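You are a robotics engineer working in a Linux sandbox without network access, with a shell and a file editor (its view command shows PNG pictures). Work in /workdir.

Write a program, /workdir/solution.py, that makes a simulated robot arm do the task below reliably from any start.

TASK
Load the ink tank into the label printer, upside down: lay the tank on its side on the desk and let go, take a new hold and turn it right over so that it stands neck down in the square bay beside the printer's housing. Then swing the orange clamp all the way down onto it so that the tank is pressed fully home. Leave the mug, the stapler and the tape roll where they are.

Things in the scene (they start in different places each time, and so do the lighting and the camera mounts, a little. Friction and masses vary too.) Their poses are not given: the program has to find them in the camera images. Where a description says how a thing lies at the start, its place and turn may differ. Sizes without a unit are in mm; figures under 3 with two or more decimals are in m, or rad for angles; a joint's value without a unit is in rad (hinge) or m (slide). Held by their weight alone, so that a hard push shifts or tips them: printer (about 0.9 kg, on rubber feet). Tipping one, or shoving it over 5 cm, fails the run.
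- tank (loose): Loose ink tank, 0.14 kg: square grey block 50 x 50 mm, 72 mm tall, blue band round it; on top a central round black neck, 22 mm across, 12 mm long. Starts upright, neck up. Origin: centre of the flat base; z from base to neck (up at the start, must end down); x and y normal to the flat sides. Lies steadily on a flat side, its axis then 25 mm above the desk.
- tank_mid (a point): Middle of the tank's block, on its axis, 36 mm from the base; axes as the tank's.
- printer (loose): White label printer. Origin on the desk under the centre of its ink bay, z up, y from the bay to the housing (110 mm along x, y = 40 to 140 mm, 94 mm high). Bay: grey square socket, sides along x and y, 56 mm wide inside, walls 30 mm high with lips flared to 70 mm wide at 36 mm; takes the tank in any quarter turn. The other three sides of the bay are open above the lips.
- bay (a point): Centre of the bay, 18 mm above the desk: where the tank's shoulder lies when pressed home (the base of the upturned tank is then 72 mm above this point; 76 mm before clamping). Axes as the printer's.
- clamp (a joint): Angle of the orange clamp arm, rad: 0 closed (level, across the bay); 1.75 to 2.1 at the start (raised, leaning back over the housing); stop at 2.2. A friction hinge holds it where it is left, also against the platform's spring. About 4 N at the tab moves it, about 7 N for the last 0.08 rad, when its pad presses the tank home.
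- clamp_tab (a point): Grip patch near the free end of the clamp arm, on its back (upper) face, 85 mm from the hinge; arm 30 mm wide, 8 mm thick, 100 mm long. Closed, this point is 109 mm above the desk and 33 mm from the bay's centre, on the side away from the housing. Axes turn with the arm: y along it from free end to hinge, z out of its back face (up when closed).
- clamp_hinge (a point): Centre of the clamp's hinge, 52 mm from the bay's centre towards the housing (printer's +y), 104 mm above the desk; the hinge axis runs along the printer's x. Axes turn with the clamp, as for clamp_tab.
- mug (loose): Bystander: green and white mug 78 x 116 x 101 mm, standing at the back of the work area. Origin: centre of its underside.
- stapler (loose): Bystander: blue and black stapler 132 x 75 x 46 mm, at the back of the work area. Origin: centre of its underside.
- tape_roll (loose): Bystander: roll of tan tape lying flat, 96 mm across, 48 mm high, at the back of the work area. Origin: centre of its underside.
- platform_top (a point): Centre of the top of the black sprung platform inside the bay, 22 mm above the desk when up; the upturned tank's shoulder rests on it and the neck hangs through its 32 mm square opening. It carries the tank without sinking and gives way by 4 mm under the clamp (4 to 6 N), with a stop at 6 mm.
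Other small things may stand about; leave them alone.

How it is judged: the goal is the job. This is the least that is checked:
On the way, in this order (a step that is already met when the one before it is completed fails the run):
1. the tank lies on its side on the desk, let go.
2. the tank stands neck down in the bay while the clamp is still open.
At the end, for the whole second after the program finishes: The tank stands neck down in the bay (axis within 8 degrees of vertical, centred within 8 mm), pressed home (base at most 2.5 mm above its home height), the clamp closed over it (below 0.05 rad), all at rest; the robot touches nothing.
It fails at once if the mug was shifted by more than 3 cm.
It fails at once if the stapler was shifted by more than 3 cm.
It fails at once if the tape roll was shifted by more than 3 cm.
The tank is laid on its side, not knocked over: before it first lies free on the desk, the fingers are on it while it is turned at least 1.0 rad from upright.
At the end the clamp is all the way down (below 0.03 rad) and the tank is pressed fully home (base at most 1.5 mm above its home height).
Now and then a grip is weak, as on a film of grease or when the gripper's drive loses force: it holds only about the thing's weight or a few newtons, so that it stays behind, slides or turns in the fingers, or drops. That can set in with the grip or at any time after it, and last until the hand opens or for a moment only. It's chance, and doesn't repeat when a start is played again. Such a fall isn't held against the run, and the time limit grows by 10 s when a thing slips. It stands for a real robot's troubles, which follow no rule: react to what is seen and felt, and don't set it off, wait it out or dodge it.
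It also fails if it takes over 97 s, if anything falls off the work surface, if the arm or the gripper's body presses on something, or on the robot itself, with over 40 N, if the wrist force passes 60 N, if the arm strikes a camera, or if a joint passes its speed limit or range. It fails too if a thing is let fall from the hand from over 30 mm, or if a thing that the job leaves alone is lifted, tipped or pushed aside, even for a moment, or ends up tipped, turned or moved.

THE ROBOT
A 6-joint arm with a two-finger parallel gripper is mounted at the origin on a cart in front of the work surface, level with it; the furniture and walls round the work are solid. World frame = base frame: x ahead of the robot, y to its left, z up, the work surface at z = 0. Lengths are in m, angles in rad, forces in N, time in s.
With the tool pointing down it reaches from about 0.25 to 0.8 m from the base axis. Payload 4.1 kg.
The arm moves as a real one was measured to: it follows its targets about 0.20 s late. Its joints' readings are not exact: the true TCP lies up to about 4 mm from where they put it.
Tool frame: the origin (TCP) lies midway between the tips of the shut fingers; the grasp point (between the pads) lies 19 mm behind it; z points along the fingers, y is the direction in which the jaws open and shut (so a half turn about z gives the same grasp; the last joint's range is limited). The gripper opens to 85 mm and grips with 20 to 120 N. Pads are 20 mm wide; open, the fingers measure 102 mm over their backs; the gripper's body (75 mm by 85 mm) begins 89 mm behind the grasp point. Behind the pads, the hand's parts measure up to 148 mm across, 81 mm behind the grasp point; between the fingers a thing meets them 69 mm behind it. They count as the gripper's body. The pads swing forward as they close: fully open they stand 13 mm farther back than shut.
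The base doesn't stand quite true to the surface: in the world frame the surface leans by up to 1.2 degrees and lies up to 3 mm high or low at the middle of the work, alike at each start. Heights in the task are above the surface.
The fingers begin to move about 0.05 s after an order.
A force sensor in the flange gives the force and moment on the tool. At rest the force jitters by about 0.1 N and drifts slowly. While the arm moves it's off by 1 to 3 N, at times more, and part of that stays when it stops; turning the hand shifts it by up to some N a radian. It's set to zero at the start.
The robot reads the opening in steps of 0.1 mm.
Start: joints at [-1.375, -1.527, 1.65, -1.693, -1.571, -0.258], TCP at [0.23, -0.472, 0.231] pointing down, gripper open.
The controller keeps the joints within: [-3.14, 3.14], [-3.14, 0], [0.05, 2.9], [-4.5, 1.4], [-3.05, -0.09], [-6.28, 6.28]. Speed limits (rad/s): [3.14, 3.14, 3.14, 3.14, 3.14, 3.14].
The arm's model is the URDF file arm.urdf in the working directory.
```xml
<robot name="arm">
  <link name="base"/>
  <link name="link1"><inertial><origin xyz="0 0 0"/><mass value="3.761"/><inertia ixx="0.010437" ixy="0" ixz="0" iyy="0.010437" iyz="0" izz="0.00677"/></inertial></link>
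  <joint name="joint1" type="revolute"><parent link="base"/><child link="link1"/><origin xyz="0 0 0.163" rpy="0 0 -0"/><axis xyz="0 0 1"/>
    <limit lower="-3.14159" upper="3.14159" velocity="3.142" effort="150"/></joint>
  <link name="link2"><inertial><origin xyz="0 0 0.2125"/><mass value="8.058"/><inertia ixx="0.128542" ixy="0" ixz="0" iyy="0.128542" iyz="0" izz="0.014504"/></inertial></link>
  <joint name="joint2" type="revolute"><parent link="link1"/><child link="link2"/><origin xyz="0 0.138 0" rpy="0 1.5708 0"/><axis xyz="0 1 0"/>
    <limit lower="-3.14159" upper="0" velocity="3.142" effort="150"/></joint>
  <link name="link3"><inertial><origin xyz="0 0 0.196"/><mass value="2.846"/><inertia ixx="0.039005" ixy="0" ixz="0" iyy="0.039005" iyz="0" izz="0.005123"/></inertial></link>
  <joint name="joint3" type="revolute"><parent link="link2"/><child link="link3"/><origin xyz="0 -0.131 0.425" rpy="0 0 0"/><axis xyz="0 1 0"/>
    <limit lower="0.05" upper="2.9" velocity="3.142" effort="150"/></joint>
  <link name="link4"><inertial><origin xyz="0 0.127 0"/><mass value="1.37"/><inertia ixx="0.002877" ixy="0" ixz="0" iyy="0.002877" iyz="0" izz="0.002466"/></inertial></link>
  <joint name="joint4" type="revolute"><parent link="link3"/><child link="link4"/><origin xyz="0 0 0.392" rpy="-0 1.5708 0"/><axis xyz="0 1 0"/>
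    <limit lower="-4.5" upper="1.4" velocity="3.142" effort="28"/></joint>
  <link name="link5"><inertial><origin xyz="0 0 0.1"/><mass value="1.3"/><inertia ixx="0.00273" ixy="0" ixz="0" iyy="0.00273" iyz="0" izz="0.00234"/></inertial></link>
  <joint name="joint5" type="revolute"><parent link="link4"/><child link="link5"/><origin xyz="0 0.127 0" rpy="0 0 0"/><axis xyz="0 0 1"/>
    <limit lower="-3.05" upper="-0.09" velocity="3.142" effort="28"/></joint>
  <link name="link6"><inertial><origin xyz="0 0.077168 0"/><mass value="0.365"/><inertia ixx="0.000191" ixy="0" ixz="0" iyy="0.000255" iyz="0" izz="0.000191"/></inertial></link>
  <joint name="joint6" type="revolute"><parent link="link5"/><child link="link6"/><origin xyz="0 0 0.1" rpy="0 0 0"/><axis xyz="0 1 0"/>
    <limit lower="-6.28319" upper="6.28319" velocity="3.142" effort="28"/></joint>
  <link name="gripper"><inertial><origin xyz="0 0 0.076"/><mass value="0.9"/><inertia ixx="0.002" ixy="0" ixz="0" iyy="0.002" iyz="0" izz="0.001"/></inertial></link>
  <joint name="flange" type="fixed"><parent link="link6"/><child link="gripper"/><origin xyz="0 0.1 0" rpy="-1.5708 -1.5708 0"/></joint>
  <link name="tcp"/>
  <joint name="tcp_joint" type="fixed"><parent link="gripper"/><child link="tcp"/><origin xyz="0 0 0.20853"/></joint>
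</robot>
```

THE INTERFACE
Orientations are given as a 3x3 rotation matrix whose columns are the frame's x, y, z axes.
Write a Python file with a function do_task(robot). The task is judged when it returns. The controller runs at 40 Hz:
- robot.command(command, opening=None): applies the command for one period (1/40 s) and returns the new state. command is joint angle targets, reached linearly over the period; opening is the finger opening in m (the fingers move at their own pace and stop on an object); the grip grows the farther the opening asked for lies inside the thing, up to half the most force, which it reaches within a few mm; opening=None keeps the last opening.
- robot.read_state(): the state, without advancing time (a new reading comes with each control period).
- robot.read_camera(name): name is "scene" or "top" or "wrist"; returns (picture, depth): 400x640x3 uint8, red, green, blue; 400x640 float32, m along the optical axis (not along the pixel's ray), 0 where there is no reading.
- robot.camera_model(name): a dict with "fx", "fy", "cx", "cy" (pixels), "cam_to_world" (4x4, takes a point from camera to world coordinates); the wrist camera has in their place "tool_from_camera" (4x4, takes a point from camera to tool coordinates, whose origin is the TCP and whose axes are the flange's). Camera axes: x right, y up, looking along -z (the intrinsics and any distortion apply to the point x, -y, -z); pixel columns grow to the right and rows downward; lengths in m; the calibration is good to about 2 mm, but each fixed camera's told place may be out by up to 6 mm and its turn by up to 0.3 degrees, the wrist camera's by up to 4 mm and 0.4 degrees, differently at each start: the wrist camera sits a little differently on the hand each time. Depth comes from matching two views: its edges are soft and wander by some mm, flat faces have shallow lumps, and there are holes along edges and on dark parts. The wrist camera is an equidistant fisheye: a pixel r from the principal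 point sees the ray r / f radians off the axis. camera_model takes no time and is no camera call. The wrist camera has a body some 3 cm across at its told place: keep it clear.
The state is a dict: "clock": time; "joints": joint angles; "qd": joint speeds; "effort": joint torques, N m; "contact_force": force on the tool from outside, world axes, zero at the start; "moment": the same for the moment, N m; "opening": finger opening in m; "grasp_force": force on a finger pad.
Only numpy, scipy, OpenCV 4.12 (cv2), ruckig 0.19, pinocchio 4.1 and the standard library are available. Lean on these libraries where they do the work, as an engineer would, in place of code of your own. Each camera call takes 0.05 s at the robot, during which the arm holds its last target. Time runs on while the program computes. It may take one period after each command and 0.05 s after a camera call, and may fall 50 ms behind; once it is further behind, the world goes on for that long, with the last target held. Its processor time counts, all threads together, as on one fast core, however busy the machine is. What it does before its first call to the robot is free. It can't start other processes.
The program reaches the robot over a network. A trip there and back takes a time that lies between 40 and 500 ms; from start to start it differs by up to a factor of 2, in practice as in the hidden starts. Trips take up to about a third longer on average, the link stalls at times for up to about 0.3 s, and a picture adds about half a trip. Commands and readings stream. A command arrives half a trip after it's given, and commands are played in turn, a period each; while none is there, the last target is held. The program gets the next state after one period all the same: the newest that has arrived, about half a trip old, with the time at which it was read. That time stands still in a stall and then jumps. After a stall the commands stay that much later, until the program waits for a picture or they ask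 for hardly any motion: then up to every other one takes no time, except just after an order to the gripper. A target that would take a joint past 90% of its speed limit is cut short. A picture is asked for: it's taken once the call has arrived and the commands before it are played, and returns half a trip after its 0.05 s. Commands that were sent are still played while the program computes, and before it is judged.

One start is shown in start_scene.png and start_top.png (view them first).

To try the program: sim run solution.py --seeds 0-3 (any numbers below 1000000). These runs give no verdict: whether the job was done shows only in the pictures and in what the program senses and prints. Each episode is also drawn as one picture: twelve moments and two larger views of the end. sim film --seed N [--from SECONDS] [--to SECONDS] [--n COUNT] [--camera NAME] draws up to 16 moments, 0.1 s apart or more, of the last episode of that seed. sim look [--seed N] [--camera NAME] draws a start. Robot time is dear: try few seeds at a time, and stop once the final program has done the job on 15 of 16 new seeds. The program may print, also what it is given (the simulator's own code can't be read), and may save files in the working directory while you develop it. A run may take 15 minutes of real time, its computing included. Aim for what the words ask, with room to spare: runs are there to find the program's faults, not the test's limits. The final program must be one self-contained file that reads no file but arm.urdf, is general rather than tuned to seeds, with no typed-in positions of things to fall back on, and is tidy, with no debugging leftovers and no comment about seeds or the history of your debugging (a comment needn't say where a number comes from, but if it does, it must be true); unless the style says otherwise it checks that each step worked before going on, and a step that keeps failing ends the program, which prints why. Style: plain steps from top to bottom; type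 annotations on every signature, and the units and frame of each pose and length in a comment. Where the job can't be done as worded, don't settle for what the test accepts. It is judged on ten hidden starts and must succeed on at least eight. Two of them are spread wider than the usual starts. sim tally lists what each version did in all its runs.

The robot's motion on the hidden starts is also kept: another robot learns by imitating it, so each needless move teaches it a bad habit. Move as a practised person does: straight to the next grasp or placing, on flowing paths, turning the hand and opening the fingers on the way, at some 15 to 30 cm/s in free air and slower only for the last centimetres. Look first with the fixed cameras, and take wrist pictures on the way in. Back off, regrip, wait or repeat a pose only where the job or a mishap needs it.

View /workdir/start_scene.png

View /workdir/start_top.png

```bash
cd /workdir; ls -la; cat arm.urdf | head -5; sim --help; sim run --help; sim look --help; sim film --help; nproc; python3 -V
```

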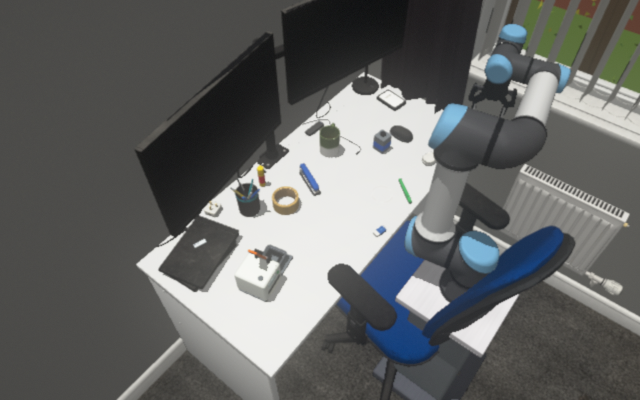

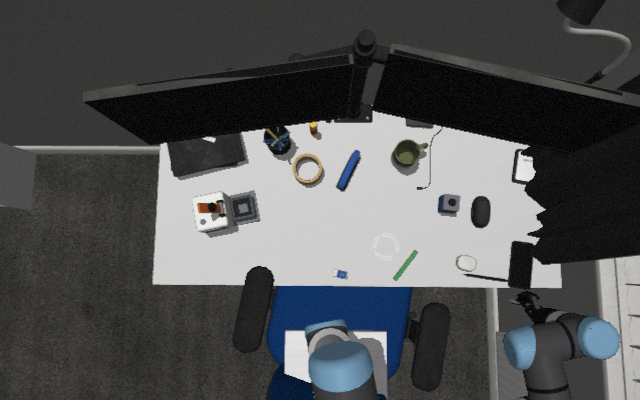

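```text
total 744
drwxr-xr-x  3 agent agent   4096 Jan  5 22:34 .
drwxr-xr-x 23 root  root    4096 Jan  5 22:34 ..
-rw-r--r--  1 agent agent   2854 Jan  1  1970 arm.urdf
drwxr-xr-x  2 agent agent   4096 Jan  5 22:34 pics
-rw-r--r--  1 agent agent 322452 Jan  1  1970 start_scene.png
-rw-r--r--  1 agent agent 420002 Jan  1  1970 start_top.png
<robot name="arm">
  <link name="base"/>
  <link name="link1"><inertial><origin xyz="0 0 0"/><mass value="3.761"/><inertia ixx="0.010437" ixy="0" ixz="0" iyy="0.010437" iyz="0" izz="0.00677"/></inertial></link>
  <joint name="joint1" type="revolute"><parent link="base"/><child link="link1"/><origin xyz="0 0 0.163" rpy="0 0 -0"/><axis xyz="0 0 1"/>
    <limit lower="-3.14159" upper="3.14159" velocity="3.142" effort="150"/></joint>
usage: sim [-h] {run,look,film,tally} ...

positional arguments:
  {run,look,film,tally}

options:
  -h, --help            show this help message and exit
usage: sim run [-h] [--seeds SEEDS] [--film] program

positional arguments:
  program

options:
  -h, --help     show this help message and exit
  --seeds SEEDS
  --film
usage: sim look [-h] [--seed SEED] [--camera CAMERA]

options:
  -h, --help       show this help message and exit
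  --seed SEED
  --camera CAMERA
usage: sim film [-h] [--seed SEED] [--from START] [--to STOP] [--n N]
                [--camera CAMERA]

options:
  -h, --help       show this help message and exit
  --seed SEED
  --from START
  --to STOP
  --n N
  --camera CAMERA
4
Python 3.13.15
```

```bash
cd /workdir; mkdir -p data; cat > grab.py <<'E'
import numpy as np, pickle, os, time
def do_task(robot):
    d={}
    s=robot.read_state(); d['state']=s
    for n in ('scene','top','wrist'):
        d[n]=robot.read_camera(n); d[n+'_m']=robot.camera_model(n)
        print(n, robot.read_state()['clock'])
    d['top2']=robot.read_camera('top')
    key='%.6f'%d['top_m']['cam_to_world'][0][3]
    print(key, s, d['top_m'], d['scene_m'], d['wrist_m'])
    pickle.dump(d,open('data/g_%s.pkl'%key,'wb'))
E
time sim run grab.py --seeds 0-7; ls data pics; sim tally
```

```text
seed 0: ran (2.0 s)
  peaks (forces smoothed over 0.04 s; joint_speed as a share of its limit): {'wrist_N': 0.02, 'joint_speed': 0.0}
  printed:
    scene 0.1333
    top 0.2667
    wrist 0.4833
    0.381007 {'clock': 0.0, 'joints': array([-1.375104, -1.527096,  1.649604, -1.6932  , -1.5708  , -0.258108]), 'qd': array([ 8.03083284e-04, -5.28433997e-05, -1.11083239e-03, -5.70301759e-04,
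           -1.07242079e-03, -1.16747197e-04]), 'effort': array([ 3.68708146e-01, -2.57480097e+01, -2.28913768e+01, -2.49335682e+00,
            2.09821111e-03,  1.56793217e-03]), 'contact_force': array([0., 0., 0.]), 'moment': array([-3.10852018e-05, -4.37378720e-04,  2.64574936e-04]), 'grasp_force': 0.0, 'opening': 0.085396} {'fx': 451.7866100102123, 'fy': 451.7866100102123, 'cx': 318.17162107117997, 'cy': 198.36013319970493, 'cam_to_world': array([[ 0.00262583,  0.99103422, -0.13358247,  0.38100722],
           [-0.99977556,  0.00540992,  0.02048306,  0.09014026],
           [ 0.02102209,  0.1334987 ,  0.990826  ,  1.43250147],
           [ 0.        ,  0.        ,  0.        ,  1.        ]])} {'fx': 500.0420255162893, 'fy': 500.0420255162893, 'cx': 318.88384776818333, 'cy': 195.84337544435243, 'cam_to_world': array([[-0.79953068,  0.44981903, -0.39801197, -0.13645701],
           [-0.60058621, -0.60629893,  0.5212464 ,  0.8948507 ],
           [-0.00684769,  0.65579299,  0.7549097 ,  1.37142669],
           [ 0.        ,  0.        ,  0.        ,  1.        ]])} {'fx': 325.29778269219435, 'fy': 325.29778269219435, 'cx': 317.1199063893737, 'cy': 197.0175717715298, 'tool_from_camera': array([[ 6.44214287e-04,  9.61809770e-01,  2.73718013e-01,
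             8.26035532e-02],
           [ 9.99998853e-01, -9.94752186e-04,  1.14186428e-03,
             1.76303712e-02],
           [ 1.37053781e-03,  2.73716964e-01, -9.61809308e-01,
            -1.87619439e-01],
           [ 0.00000000e+00,  0.00000000e+00,  0.00000000e+00,
             1.00000000e+00]])}
seed 1: ran (1.97 s)
  peaks (forces smoothed over 0.04 s; joint_speed as a share of its limit): {'wrist_N': 0.02, 'joint_speed': 0.0}
  printed:
    scene 0.125
    top 0.3
    wrist 0.475
    0.380789 {'clock': 0.0, 'joints': array([-1.375104, -1.527096,  1.649604, -1.6932  , -1.5708  , -0.258096]), 'qd': array([ 8.31080111e-05,  4.54688955e-04, -9.57274080e-04, -1.80318622e-04,
            9.31045655e-04,  7.91696258e-04]), 'effort': array([ 3.69546522e-01, -2.57530794e+01, -2.28894633e+01, -2.49278268e+00,
            6.37038965e-03,  3.62172458e-03]), 'contact_force': array([0., 0., 0.]), 'moment': array([0.00506947, 0.00337945, 0.00191023]), 'grasp_force': 0.0, 'opening': 0.085396} {'fx': 451.7866100102123, 'fy': 451.7866100102123, 'cx': 318.17162107117997, 'cy': 198.36013319970493, 'cam_to_world': array([[-0.01922988,  0.99383891, -0.10915322,  0.38078942],
           [-0.99953793, -0.0165392 ,  0.02550264,  0.07936627],
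           [ 0.02354021,  0.10959319,  0.99369774,  1.42822166],
           [ 0.        ,  0.        ,  0.        ,  1.        ]])} {'fx': 500.0420255162893, 'fy': 500.0420255162893, 'cx': 318.88384776818333, 'cy': 195.84337544435243, 'cam_to_world': array([[-0.77114822,  0.48311592, -0.41464374, -0.12028932],
           [-0.63662089, -0.57833548,  0.51013911,  0.91328321],
           [ 0.00665314,  0.65736374,  0.75354406,  1.37376753],
           [ 0.        ,  0.        ,  0.        ,  1.        ]])} {'fx': 325.29778269219435, 'fy': 325.29778269219435, 'cx': 317.1199063893737, 'cy': 197.0175717715298, 'tool_from_camera': array([[ 6.44214287e-04,  9.61809770e-01,  2.73718013e-01,
             8.26039222e-02],
           [ 9.99998853e-01, -9.94752186e-04,  1.14186428e-03,
             1.76267350e-02],
           [ 1.37053781e-03,  2.73716964e-01, -9.61809308e-01,
            -1.87619290e-01],
           [ 0.00000000e+00,  0.00000000e+00,  0.00000000e+00,
             1.00000000e+00]])}
seed 2: ran (1.82 s)
  peaks (forces smoothed over 0.04 s; joint_speed as a share of its limit): {'wrist_N': 0.02, 'joint_speed': 0.0}
  printed:
    scene 0.1
    top 0.2333
    wrist 0.3667
    0.367022 {'clock': 0.0, 'joints': array([-1.375092, -1.527096,  1.649604, -1.6932  , -1.5708  , -0.258096]), 'qd': array([-4.67262488e-05, -1.95348568e-04,  5.93874967e-04,  2.38659778e-04,
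            4.26563821e-04, -8.82305290e-04]), 'effort': array([ 3.68722035e-01, -2.57564873e+01, -2.28915279e+01, -2.49343389e+00,
            2.44901428e-03, -2.76338539e-03]), 'contact_force': array([0., 0., 0.]), 'moment': array([-7.78220865e-05,  7.36482955e-04,  5.55376974e-04]), 'grasp_force': 0.0, 'opening': 0.085396} {'fx': 451.7866100102123, 'fy': 451.7866100102123, 'cx': 318.17162107117997, 'cy': 198.36013319970493, 'cam_to_world': array([[-0.02923824,  0.99110015, -0.12986771,  0.36702192],
           [-0.99949596, -0.02738066,  0.01606656,  0.07239226],
           [ 0.0123677 ,  0.13027201,  0.99140115,  1.45720986],
           [ 0.        ,  0.        ,  0.        ,  1.        ]])} {'fx': 500.0420255162893, 'fy': 500.0420255162893, 'cx': 318.88384776818333, 'cy': 195.84337544435243, 'cam_to_world': array([[-0.77557549,  0.48226295, -0.4073145 , -0.14113367],
           [-0.63115854, -0.58116082,  0.51370322,  0.89471423],
           [ 0.0110248 ,  0.65549565,  0.75511847,  1.38001664],
           [ 0.        ,  0.        ,  0.        ,  1.        ]])} {'fx': 325.29778269219435, 'fy': 325.29778269219435, 'cx': 317.1199063893737, 'cy': 197.0175717715298, 'tool_from_camera': array([[ 6.44214287e-04,  9.61809770e-01,  2.73718013e-01,
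             8.26023951e-02],
           [ 9.99998853e-01, -9.94752186e-04,  1.14186428e-03,
             1.76223792e-02],
           [ 1.37053781e-03,  2.73716964e-01, -9.61809308e-01,
            -1.87619104e-01],
           [ 0.00000000e+00,  0.00000000e+00,  0.00000000e+00,
             1.00000000e+00]])}
seed 3: ran (1.87 s)
  peaks (forces smoothed over 0.04 s; joint_speed as a share of its limit): {'wrist_N': 0.02, 'joint_speed': 0.0}
  printed:
    scene 0.1083
    top 0.2583
    wrist 0.4
    0.382279 {'clock': 0.0, 'joints': array([-1.375092, -1.527096,  1.649604, -1.6932  , -1.570788, -0.258096]), 'qd': array([-2.18186740e-04,  7.91353907e-04,  4.57356875e-05,  4.45910102e-04,
           -4.09974849e-04, -6.37808251e-04]), 'effort': array([ 3.65486244e-01, -2.57622129e+01, -2.28923988e+01, -2.48909652e+00,
            4.27338203e-03, -5.32927583e-04]), 'contact_force': array([0., 0., 0.]), 'moment': array([-0.00399091,  0.00062509,  0.00304237]), 'grasp_force': 0.0, 'opening': 0.085396} {'fx': 451.7866100102123, 'fy': 451.7866100102123, 'cx': 318.17162107117997, 'cy': 198.36013319970493, 'cam_to_world': array([[-0.0124469 ,  0.99310491, -0.11656637,  0.38227914],
           [-0.99981126, -0.01062152,  0.01626768,  0.07186968],
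           [ 0.01491741,  0.11674685,  0.99304967,  1.45215658],
           [ 0.        ,  0.        ,  0.        ,  1.        ]])} {'fx': 500.0420255162893, 'fy': 500.0420255162893, 'cx': 318.88384776818333, 'cy': 195.84337544435243, 'cam_to_world': array([[-0.76281263,  0.50064956, -0.40922721, -0.13158636],
           [-0.64608451, -0.56438328,  0.51385437,  0.90646951],
           [ 0.02629997,  0.65636997,  0.75398062,  1.3840707 ],
           [ 0.        ,  0.        ,  0.        ,  1.        ]])} {'fx': 325.29778269219435, 'fy': 325.29778269219435, 'cx': 317.1199063893737, 'cy': 197.0175717715298, 'tool_from_camera': array([[ 6.44214287e-04,  9.61809770e-01,  2.73718013e-01,
             8.26041252e-02],
           [ 9.99998853e-01, -9.94752186e-04,  1.14186428e-03,
             1.76280765e-02],
           [ 1.37053781e-03,  2.73716964e-01, -9.61809308e-01,
            -1.87619348e-01],
           [ 0.00000000e+00,  0.00000000e+00,  0.00000000e+00,
             1.00000000e+00]])}
seed 4: ran (2.07 s)
  peaks (forces smoothed over 0.04 s; joint_speed as a share of its limit): {'wrist_N': 0.02, 'joint_speed': 0.0}
  printed:
    scene 0.15
    top 0.3417
    wrist 0.5333
    0.382984 {'clock': 0.0, 'joints': array([-1.375104, -1.527096,  1.649604, -1.6932  , -1.5708  , -0.258096]), 'qd': array([ 0.00016866,  0.0005177 , -0.00036434, -0.00060172, -0.00068484,
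            0.00013091]), 'effort': array([ 3.68047802e-01, -2.57594870e+01, -2.28924161e+01, -2.49190075e+00,
           -1.00848103e-03, -2.09412059e-03]), 'contact_force': array([0., 0., 0.]), 'moment': array([ 0.00070796, -0.00132411,  0.0061962 ]), 'grasp_force': 0.0, 'opening': 0.085396} {'fx': 451.7866100102123, 'fy': 451.7866100102123, 'cx': 318.17162107117997, 'cy': 198.36013319970493, 'cam_to_world': array([[-0.03275367,  0.99024066, -0.13546453,  0.3829841 ],
           [-0.99918727, -0.02925637,  0.02772836,  0.07750861],
           [ 0.02349454,  0.13626264,  0.99039411,  1.42485713],
           [ 0.        ,  0.        ,  0.        ,  1.        ]])} {'fx': 500.0420255162893, 'fy': 500.0420255162893, 'cx': 318.88384776818333, 'cy': 195.84337544435243, 'cam_to_world': array([[-0.77696942,  0.48397278, -0.40260262, -0.12511369],
           [-0.62931774, -0.58017595,  0.51706387,  0.91749552],
           [ 0.01666448,  0.65510779,  0.75535163,  1.39533966],
           [ 0.        ,  0.        ,  0.        ,  1.        ]])} {'fx': 325.29778269219435, 'fy': 325.29778269219435, 'cx': 317.1199063893737, 'cy': 197.0175717715298, 'tool_from_camera': array([[ 6.44214287e-04,  9.61809770e-01,  2.73718013e-01,
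             8.26041096e-02],
           [ 9.99998853e-01, -9.94752186e-04,  1.14186428e-03,
             1.76265997e-02],
           [ 1.37053781e-03,  2.73716964e-01, -9.61809308e-01,
            -1.87619287e-01],
           [ 0.00000000e+00,  0.00000000e+00,  0.00000000e+00,
             1.00000000e+00]])}
seed 5: ran (1.83 s)
  peaks (forces smoothed over 0.04 s; joint_speed as a share of its limit): {'wrist_N': 0.02, 'joint_speed': 0.0}
  printed:
    scene 0.1083
    top 0.2333
    wrist 0.375
    0.357362 {'clock': 0.0, 'joints': array([-1.375092, -1.527096,  1.649604, -1.6932  , -1.5708  , -0.258108]), 'qd': array([ 0.00056536,  0.00136996, -0.00057579, -0.00106624,  0.00011658,
           -0.00013312]), 'effort': array([ 3.68430215e-01, -2.57665727e+01, -2.28962885e+01, -2.49011883e+00,
           -2.04612049e-03,  1.82139953e-03]), 'contact_force': array([0., 0., 0.]), 'moment': array([-0.00596317, -0.00209731, -0.00050874]), 'grasp_force': 0.0, 'opening': 0.085396} {'fx': 451.7866100102123, 'fy': 451.7866100102123, 'cx': 318.17162107117997, 'cy': 198.36013319970493, 'cam_to_world': array([[-0.01976589,  0.98978782, -0.14117149,  0.35736236],
           [-0.99959757, -0.01669021,  0.02293784,  0.07826381],
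           [ 0.02034742,  0.14156807,  0.98971939,  1.4548215 ],
           [ 0.        ,  0.        ,  0.        ,  1.        ]])} {'fx': 500.0420255162893, 'fy': 500.0420255162893, 'cx': 318.88384776818333, 'cy': 195.84337544435243, 'cam_to_world': array([[-0.77440327,  0.4701859 , -0.42334949, -0.12955563],
           [-0.63268305, -0.571867  ,  0.52218798,  0.92252967],
           [ 0.00342582,  0.67223013,  0.74033433,  1.37217649],
           [ 0.        ,  0.        ,  0.        ,  1.        ]])} {'fx': 325.29778269219435, 'fy': 325.29778269219435, 'cx': 317.1199063893737, 'cy': 197.0175717715298, 'tool_from_camera': array([[ 6.44214287e-04,  9.61809770e-01,  2.73718013e-01,
             8.26023385e-02],
           [ 9.99998853e-01, -9.94752186e-04,  1.14186428e-03,
             1.76247269e-02],
           [ 1.37053781e-03,  2.73716964e-01, -9.61809308e-01,
            -1.87619190e-01],
           [ 0.00000000e+00,  0.00000000e+00,  0.00000000e+00,
             1.00000000e+00]])}
seed 6: ran (1.83 s)
  peaks (forces smoothed over 0.04 s; joint_speed as a share of its limit): {'wrist_N': 0.02, 'joint_speed': 0.0}
  printed:
    scene 0.1083
    top 0.2333
    wrist 0.375
    0.365141 {'clock': 0.0, 'joints': array([-1.375104, -1.527108,  1.649604, -1.6932  , -1.5708  , -0.258096]), 'qd': array([-2.80387678e-04,  1.16879890e-03,  8.49721993e-06, -6.83927123e-04,
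           -5.37844733e-04,  2.08585732e-04]), 'effort': array([ 3.66845616e-01, -2.57598950e+01, -2.28917836e+01, -2.48827773e+00,
            6.14900768e-03,  1.75025446e-03]), 'contact_force': array([0., 0., 0.]), 'moment': array([ 0.00073756, -0.00399065,  0.0027517 ]), 'grasp_force': 0.0, 'opening': 0.085396} {'fx': 451.7866100102123, 'fy': 451.7866100102123, 'cx': 318.17162107117997, 'cy': 198.36013319970493, 'cam_to_world': array([[ 0.02374541,  0.99166527, -0.12663388,  0.36514095],
           [-0.99956905,  0.02573745,  0.01411757,  0.05956074],
           [ 0.01725913,  0.12624408,  0.99184906,  1.45608638],
           [ 0.        ,  0.        ,  0.        ,  1.        ]])} {'fx': 500.0420255162893, 'fy': 500.0420255162893, 'cx': 318.88384776818333, 'cy': 195.84337544435243, 'cam_to_world': array([[-0.79048023,  0.45711225, -0.40766335, -0.11876493],
           [-0.61246739, -0.59533399,  0.52005878,  0.92320093],
           [-0.00497061,  0.66077669,  0.75056609,  1.39626509],
           [ 0.        ,  0.        ,  0.        ,  1.        ]])} {'fx': 325.29778269219435, 'fy': 325.29778269219435, 'cx': 317.1199063893737, 'cy': 197.0175717715298, 'tool_from_camera': array([[ 6.44214287e-04,  9.61809770e-01,  2.73718013e-01,
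             8.26042938e-02],
           [ 9.99998853e-01, -9.94752186e-04,  1.14186428e-03,
             1.76272851e-02],
           [ 1.37053781e-03,  2.73716964e-01, -9.61809308e-01,
            -1.87619318e-01],
           [ 0.00000000e+00,  0.00000000e+00,  0.00000000e+00,
             1.00000000e+00]])}
seed 7: ran (1.97 s)
  peaks (forces smoothed over 0.04 s; joint_speed as a share of its limit): {'wrist_N': 0.02, 'joint_speed': 0.0}
  printed:
    scene 0.125
    top 0.2917
    wrist 0.45
    0.382114 {'clock': 0.0, 'joints': array([-1.375104, -1.527096,  1.649604, -1.693212, -1.5708  , -0.258108]), 'qd': array([-1.32721354e-04,  3.10485061e-04, -1.31934298e-05, -4.32237120e-05,
            6.59009375e-04, -7.18568347e-04]), 'effort': array([ 3.67947415e-01, -2.57555361e+01, -2.28949172e+01, -2.48459073e+00,
           -5.13340068e-04, -5.35503925e-03]), 'contact_force': array([0., 0., 0.]), 'moment': array([ 0.00470268, -0.00163916, -0.004342  ]), 'grasp_force': 0.0, 'opening': 0.085396} {'fx': 451.7866100102123, 'fy': 451.7866100102123, 'cx': 318.17162107117997, 'cy': 198.36013319970493, 'cam_to_world': array([[-0.01575086,  0.99309427, -0.116257  ,  0.38211397],
           [-0.99888327, -0.01044871,  0.04607648,  0.0882279 ],
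           [ 0.04454356,  0.11685292,  0.99214982,  1.42477538],
           [ 0.        ,  0.        ,  0.        ,  1.        ]])} {'fx': 500.0420255162893, 'fy': 500.0420255162893, 'cx': 318.88384776818333, 'cy': 195.84337544435243, 'cam_to_world': array([[-0.77598953,  0.4671678 , -0.42378591, -0.15038314],
           [-0.63074126, -0.57219349,  0.52417561,  0.90145974],
           [ 0.00239043,  0.67405405,  0.73867816,  1.36823506],
           [ 0.        ,  0.        ,  0.        ,  1.        ]])} {'fx': 325.29778269219435, 'fy': 325.29778269219435, 'cx': 317.1199063893737, 'cy': 197.0175717715298, 'tool_from_camera': array([[ 6.44214287e-04,  9.61809770e-01,  2.73718013e-01,
             8.26059716e-02],
           [ 9.99998853e-01, -9.94752186e-04,  1.14186428e-03,
             1.76241754e-02],
           [ 1.37053781e-03,  2.73716964e-01, -9.61809308e-01,
            -1.87619221e-01],
           [ 0.00000000e+00,  0.00000000e+00,  0.00000000e+00,
             1.00000000e+00]])}
8 run
data:
g_0.357362.pkl
g_0.365141.pkl
g_0.367022.pkl
g_0.380789.pkl
g_0.381007.pkl
g_0.382114.pkl
g_0.382279.pkl
g_0.382984.pkl

pics:
version 1, grab.py: 8 runs, on seeds 0-7; peak wrist force 0 N, highest fall 0 mm, largest shift of a thing to be left alone 0 mm
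The program as it stands hasn't run.

real	0m12.980s
user	0m0.025s
sys	0m0.000s
```

```bash
cd /workdir; i=0; for k in 381007 380789 367022 382279 382984 357362 365141 382114; do mv data/g_0.$k.pkl data/s$i.pkl; i=$((i+1)); done
cat > v1.py <<'E'
import pickle,cv2,numpy as np
ims=[];ims2=[]
for i in range(8):
    d=pickle.load(open(f'data/s{i}.pkl','rb'))
    ims.append(cv2.resize(d['top'][0][80:330,120:600],None,fx=2,fy=2,interpolation=cv2.INTER_CUBIC))
cv2.imwrite('pics/a.png',np.vstack([np.hstack(ims[i:i+2]) for i in range(0,8,2)])[...,::-1])
d=pickle.load(open(f'data/s0.pkl','rb'))
o=[]
for n in ('scene','top','wrist'):
    im,z=d[n]; c=cv2.applyColorMap(np.clip(z/2*255,0,255).astype('u1'),cv2.COLORMAP_TURBO); c[z==0]=0
    o.append(np.hstack([im[...,::-1],c]))
cv2.imwrite('pics/b.png',np.vstack(o))
E
python3 v1.py; python3 -c "import matplotlib"
```

View /workdir/pics/a.png

View /workdir/pics/b.png

```text
Traceback (most recent call last):
  File "<string>", line 1, in <module>
    import matplotlib
ModuleNotFoundError: No module named 'matplotlib'
```

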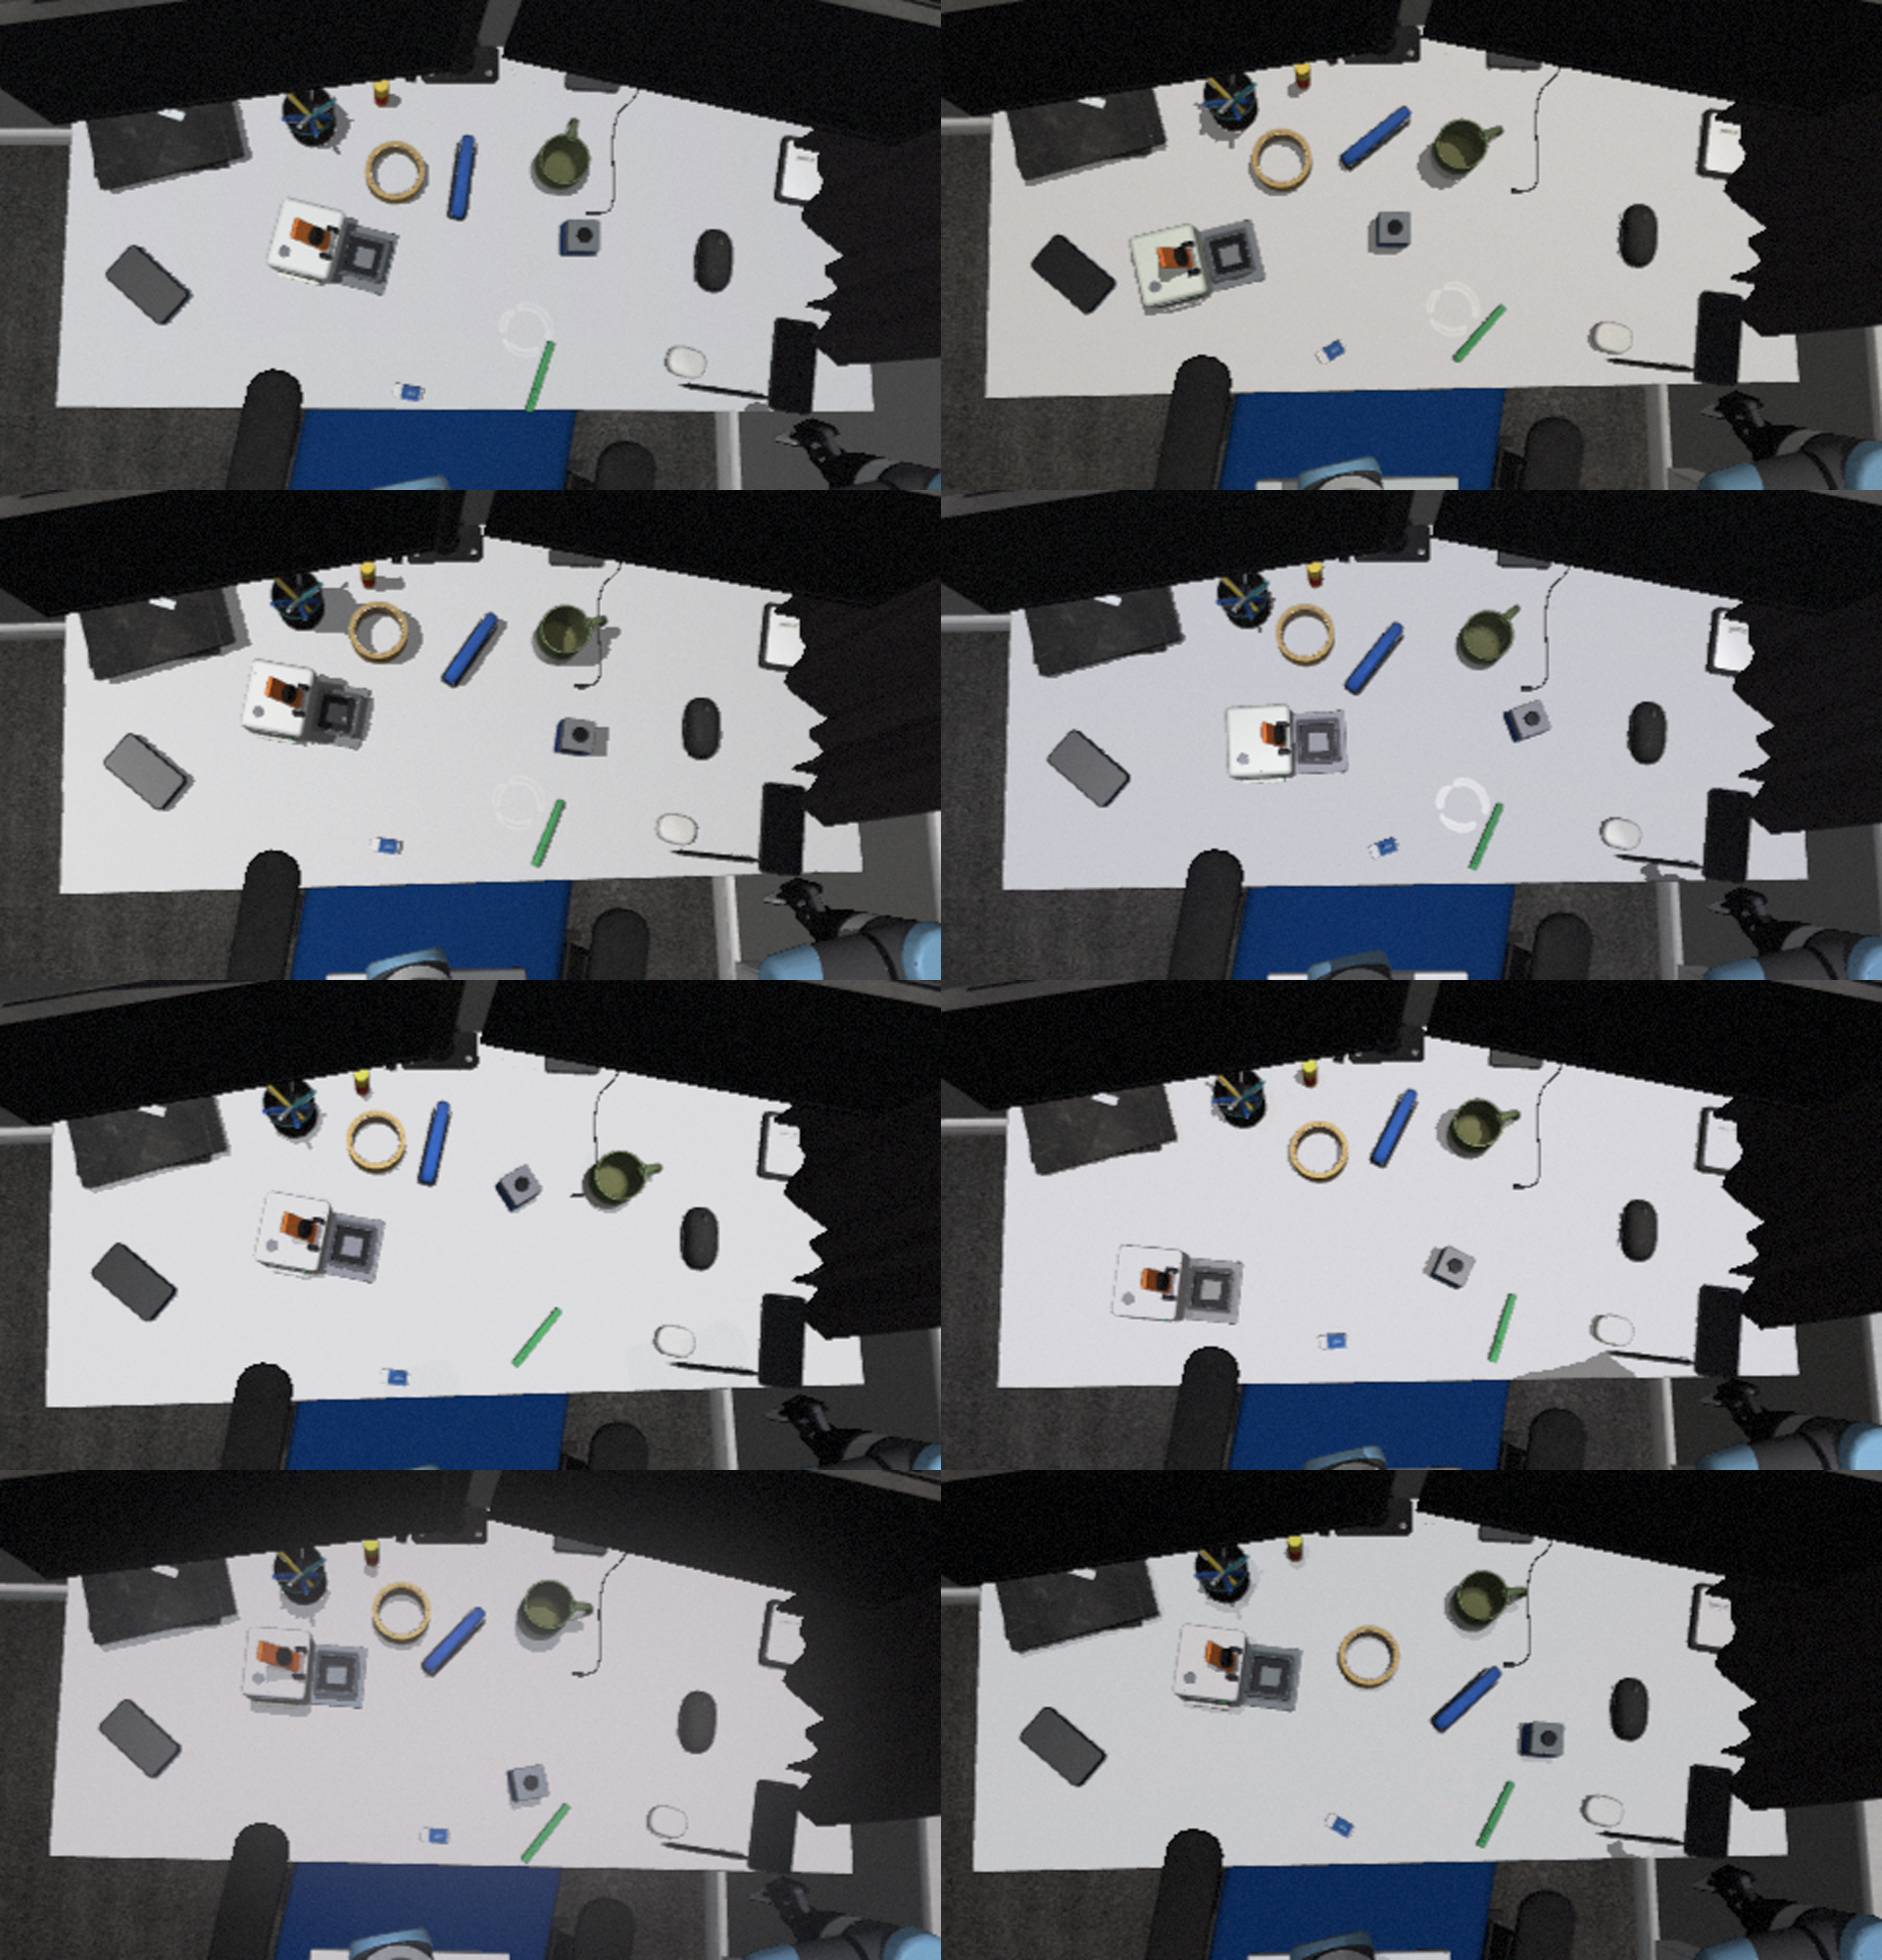

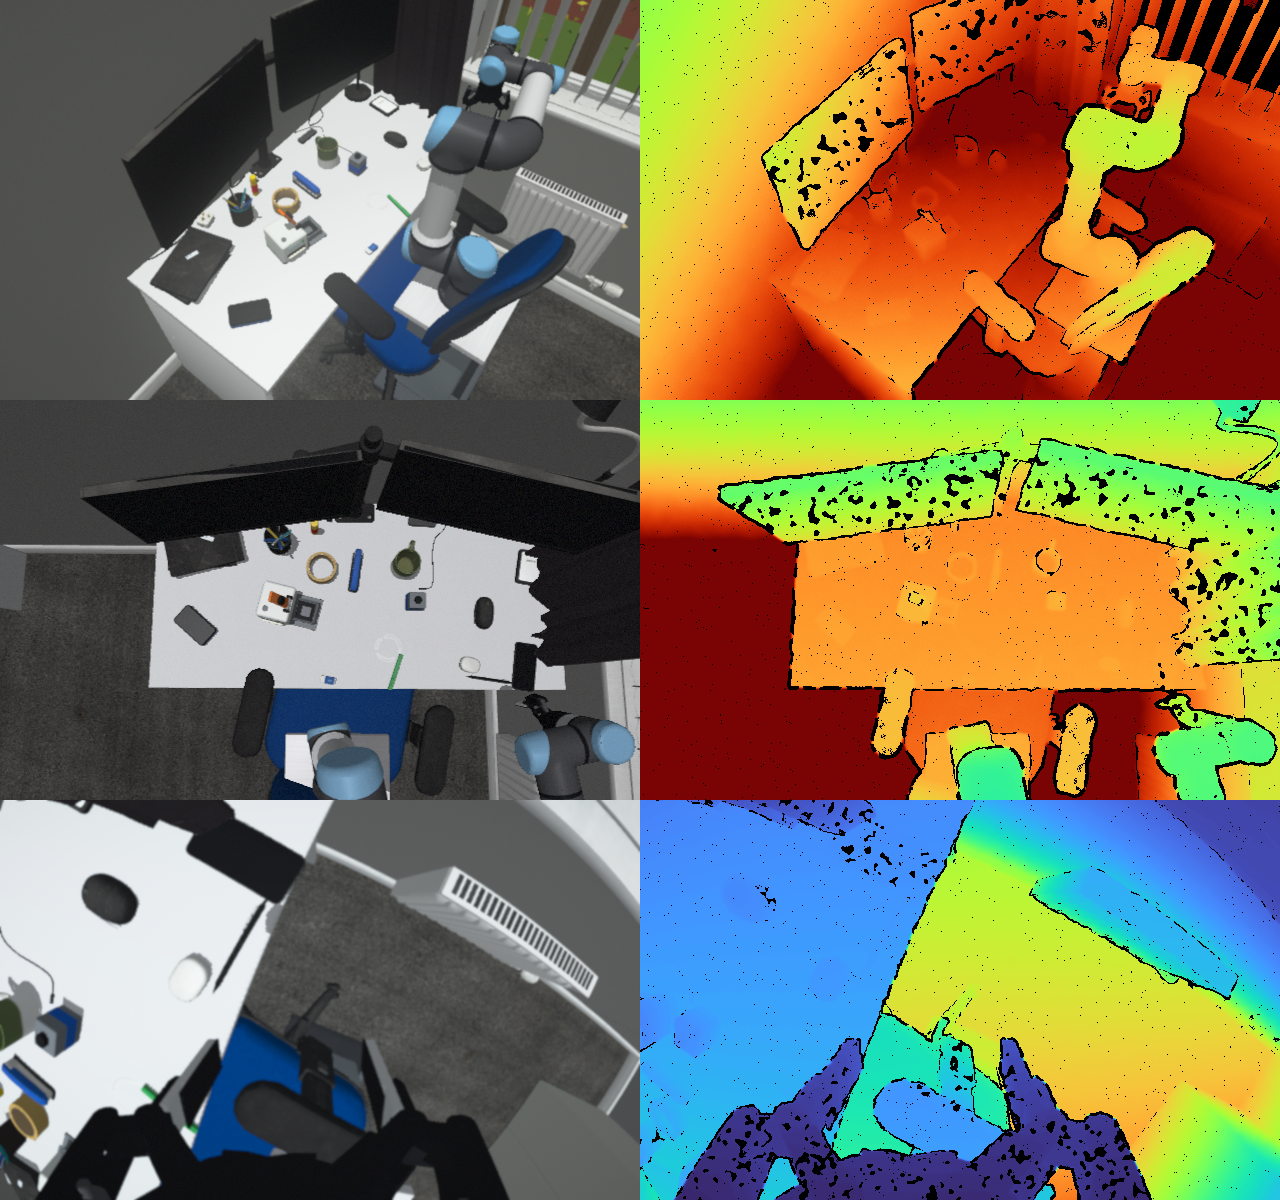

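```bash
cd /workdir; cat > lib.py <<'E'
import pickle,cv2,numpy as np
def cloud(im,z,m):
    v,u=np.mgrid[:400,:640]
    p=np.stack([(u-m['cx'])/m['fx']*z,-(v-m['cy'])/m['fy']*z,-z],-1)
    T=np.array(m['cam_to_world']); ok=z>0
    return (p@T[:3,:3].T+T[:3,3])[ok], im[ok]
def hm(P,x0,x1,y0,y1,res,zmax,s=1,C=None,zmin=-0.01):
    H=np.full((int((x1-x0)/res),int((y1-y0)/res)),-9.)
    i=((x1-P[:,0])/res).astype(int); j=((y1-P[:,1])/res).astype(int)
    k=(i>=0)&(j>=0)&(i<H.shape[0])&(j<H.shape[1])
    np.maximum.at(H,(i[k],j[k]),P[k,2])
    c=cv2.applyColorMap(np.clip((H-zmin)/(zmax-zmin)*255,0,255).astype('u1'),cv2.COLORMAP_TURBO); c[H<-1]=0
    if C is not None:
        o=np.argsort(P[k,2]); c[:]=0; c[i[k][o],j[k][o]]=C[k][o][:,::-1]
    c=cv2.resize(c,None,fx=s,fy=s,interpolation=cv2.INTER_NEAREST)
    for x in np.arange(np.ceil(x0*10),x1*10)/10:
        r=int((x1-x)/res*s); cv2.line(c,(0,r),(9999,r),(128,128,128)); cv2.putText(c,'%.1f'%x,(0,r),0,.4,(255,255,255))
    for y in np.arange(np.ceil(y0*10),y1*10)/10:
        r=int((y1-y)/res*s); cv2.line(c,(r,0),(r,9999),(128,128,128)); cv2.putText(c,'%.1f'%y,(r,10),0,.4,(255,255,255))
    return c
E
cat > v2.py <<'E'
from lib import *
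d=pickle.load(open(f'data/s0.pkl','rb'))
P,_=cloud(*d['top'],d['top_m']); Q,_=cloud(*d['scene'],d['scene_m'])
a=hm(np.vstack([P,Q]),-.5,1.2,-1,.9,.005,.8,3)
b=hm(P,.25,1,-.65,.8,.004,.15,4)
cv2.imwrite('pics/a.png',a);cv2.imwrite('pics/b.png',b)
for i in range(8):
  d=pickle.load(open(f'data/s{i}.pkl','rb'))
  for n,k in(('top','top'),('top','top2'),('scene','scene')):
    P,_=cloud(*d[k],d[n+'_m']); P=P[(abs(P[:,2])<.025)&(P[:,0]>.36)&(P[:,0]<.8)&(abs(P[:,1])<.5)]
    A=np.c_[P[:,0]-.55,P[:,1],np.ones(len(P))];w=np.ones(len(P),bool)
    for _ in range(6):
        c=np.linalg.lstsq(A[w],P[w,2],rcond=None)[0]; r=P[:,2]-A@c; w=abs(r)<2.5*r[w].std()
    print(i,k,(c*1000).round(1),round(r[w].std()*1000,2))
E
python3 v2.py
```

View /workdir/pics/a.png

View /workdir/pics/b.png

```text
0 top [  0.7 -18.5   0.4] 3.38
0 top2 [  1.3 -19.3   0.3] 3.37
0 scene [ -4.6 -14.2  -1.1] 4.08
1 top [  0.8 -15.5   1.3] 3.44
1 top2 [  0.5 -15.4   1.4] 3.35
1 scene [  1.5 -14.6  -0.6] 4.11
2 top [  3.1 -17.5   0.9] 3.53
2 top2 [  3.2 -17.1   1. ] 3.45
2 scene [  2.3 -13.6  -6.2] 4.14
3 top [  1.3 -22.4   8.3] 3.43
3 top2 [  1.4 -22.4   8.4] 3.4
3 scene [  8.3 -20.1   5.3] 4.17
4 top [  0.1 -17.9  -0.3] 3.41
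4 top2 [ -0.2 -17.7  -0.2] 3.41
4 scene [  0.6 -19.4   4.7] 4.21
5 top [  1.4 -19.2  -4.3] 3.56
5 top2 [  2.1 -19.8  -4.2] 3.56
5 scene [  7.4 -22.    4.4] 4.11
6 top [  3.5 -21.2   7.9] 3.46
6 top2 [  3.3 -21.4   7.9] 3.52
6 scene [  4.  -19.1   9.4] 4.02
7 top [  6.5 -18.1   5.5] 3.31
7 top2 [  6.2 -18.5   5.4] 3.39
7 scene [  1.8 -16.8  -6.2] 4.07
```

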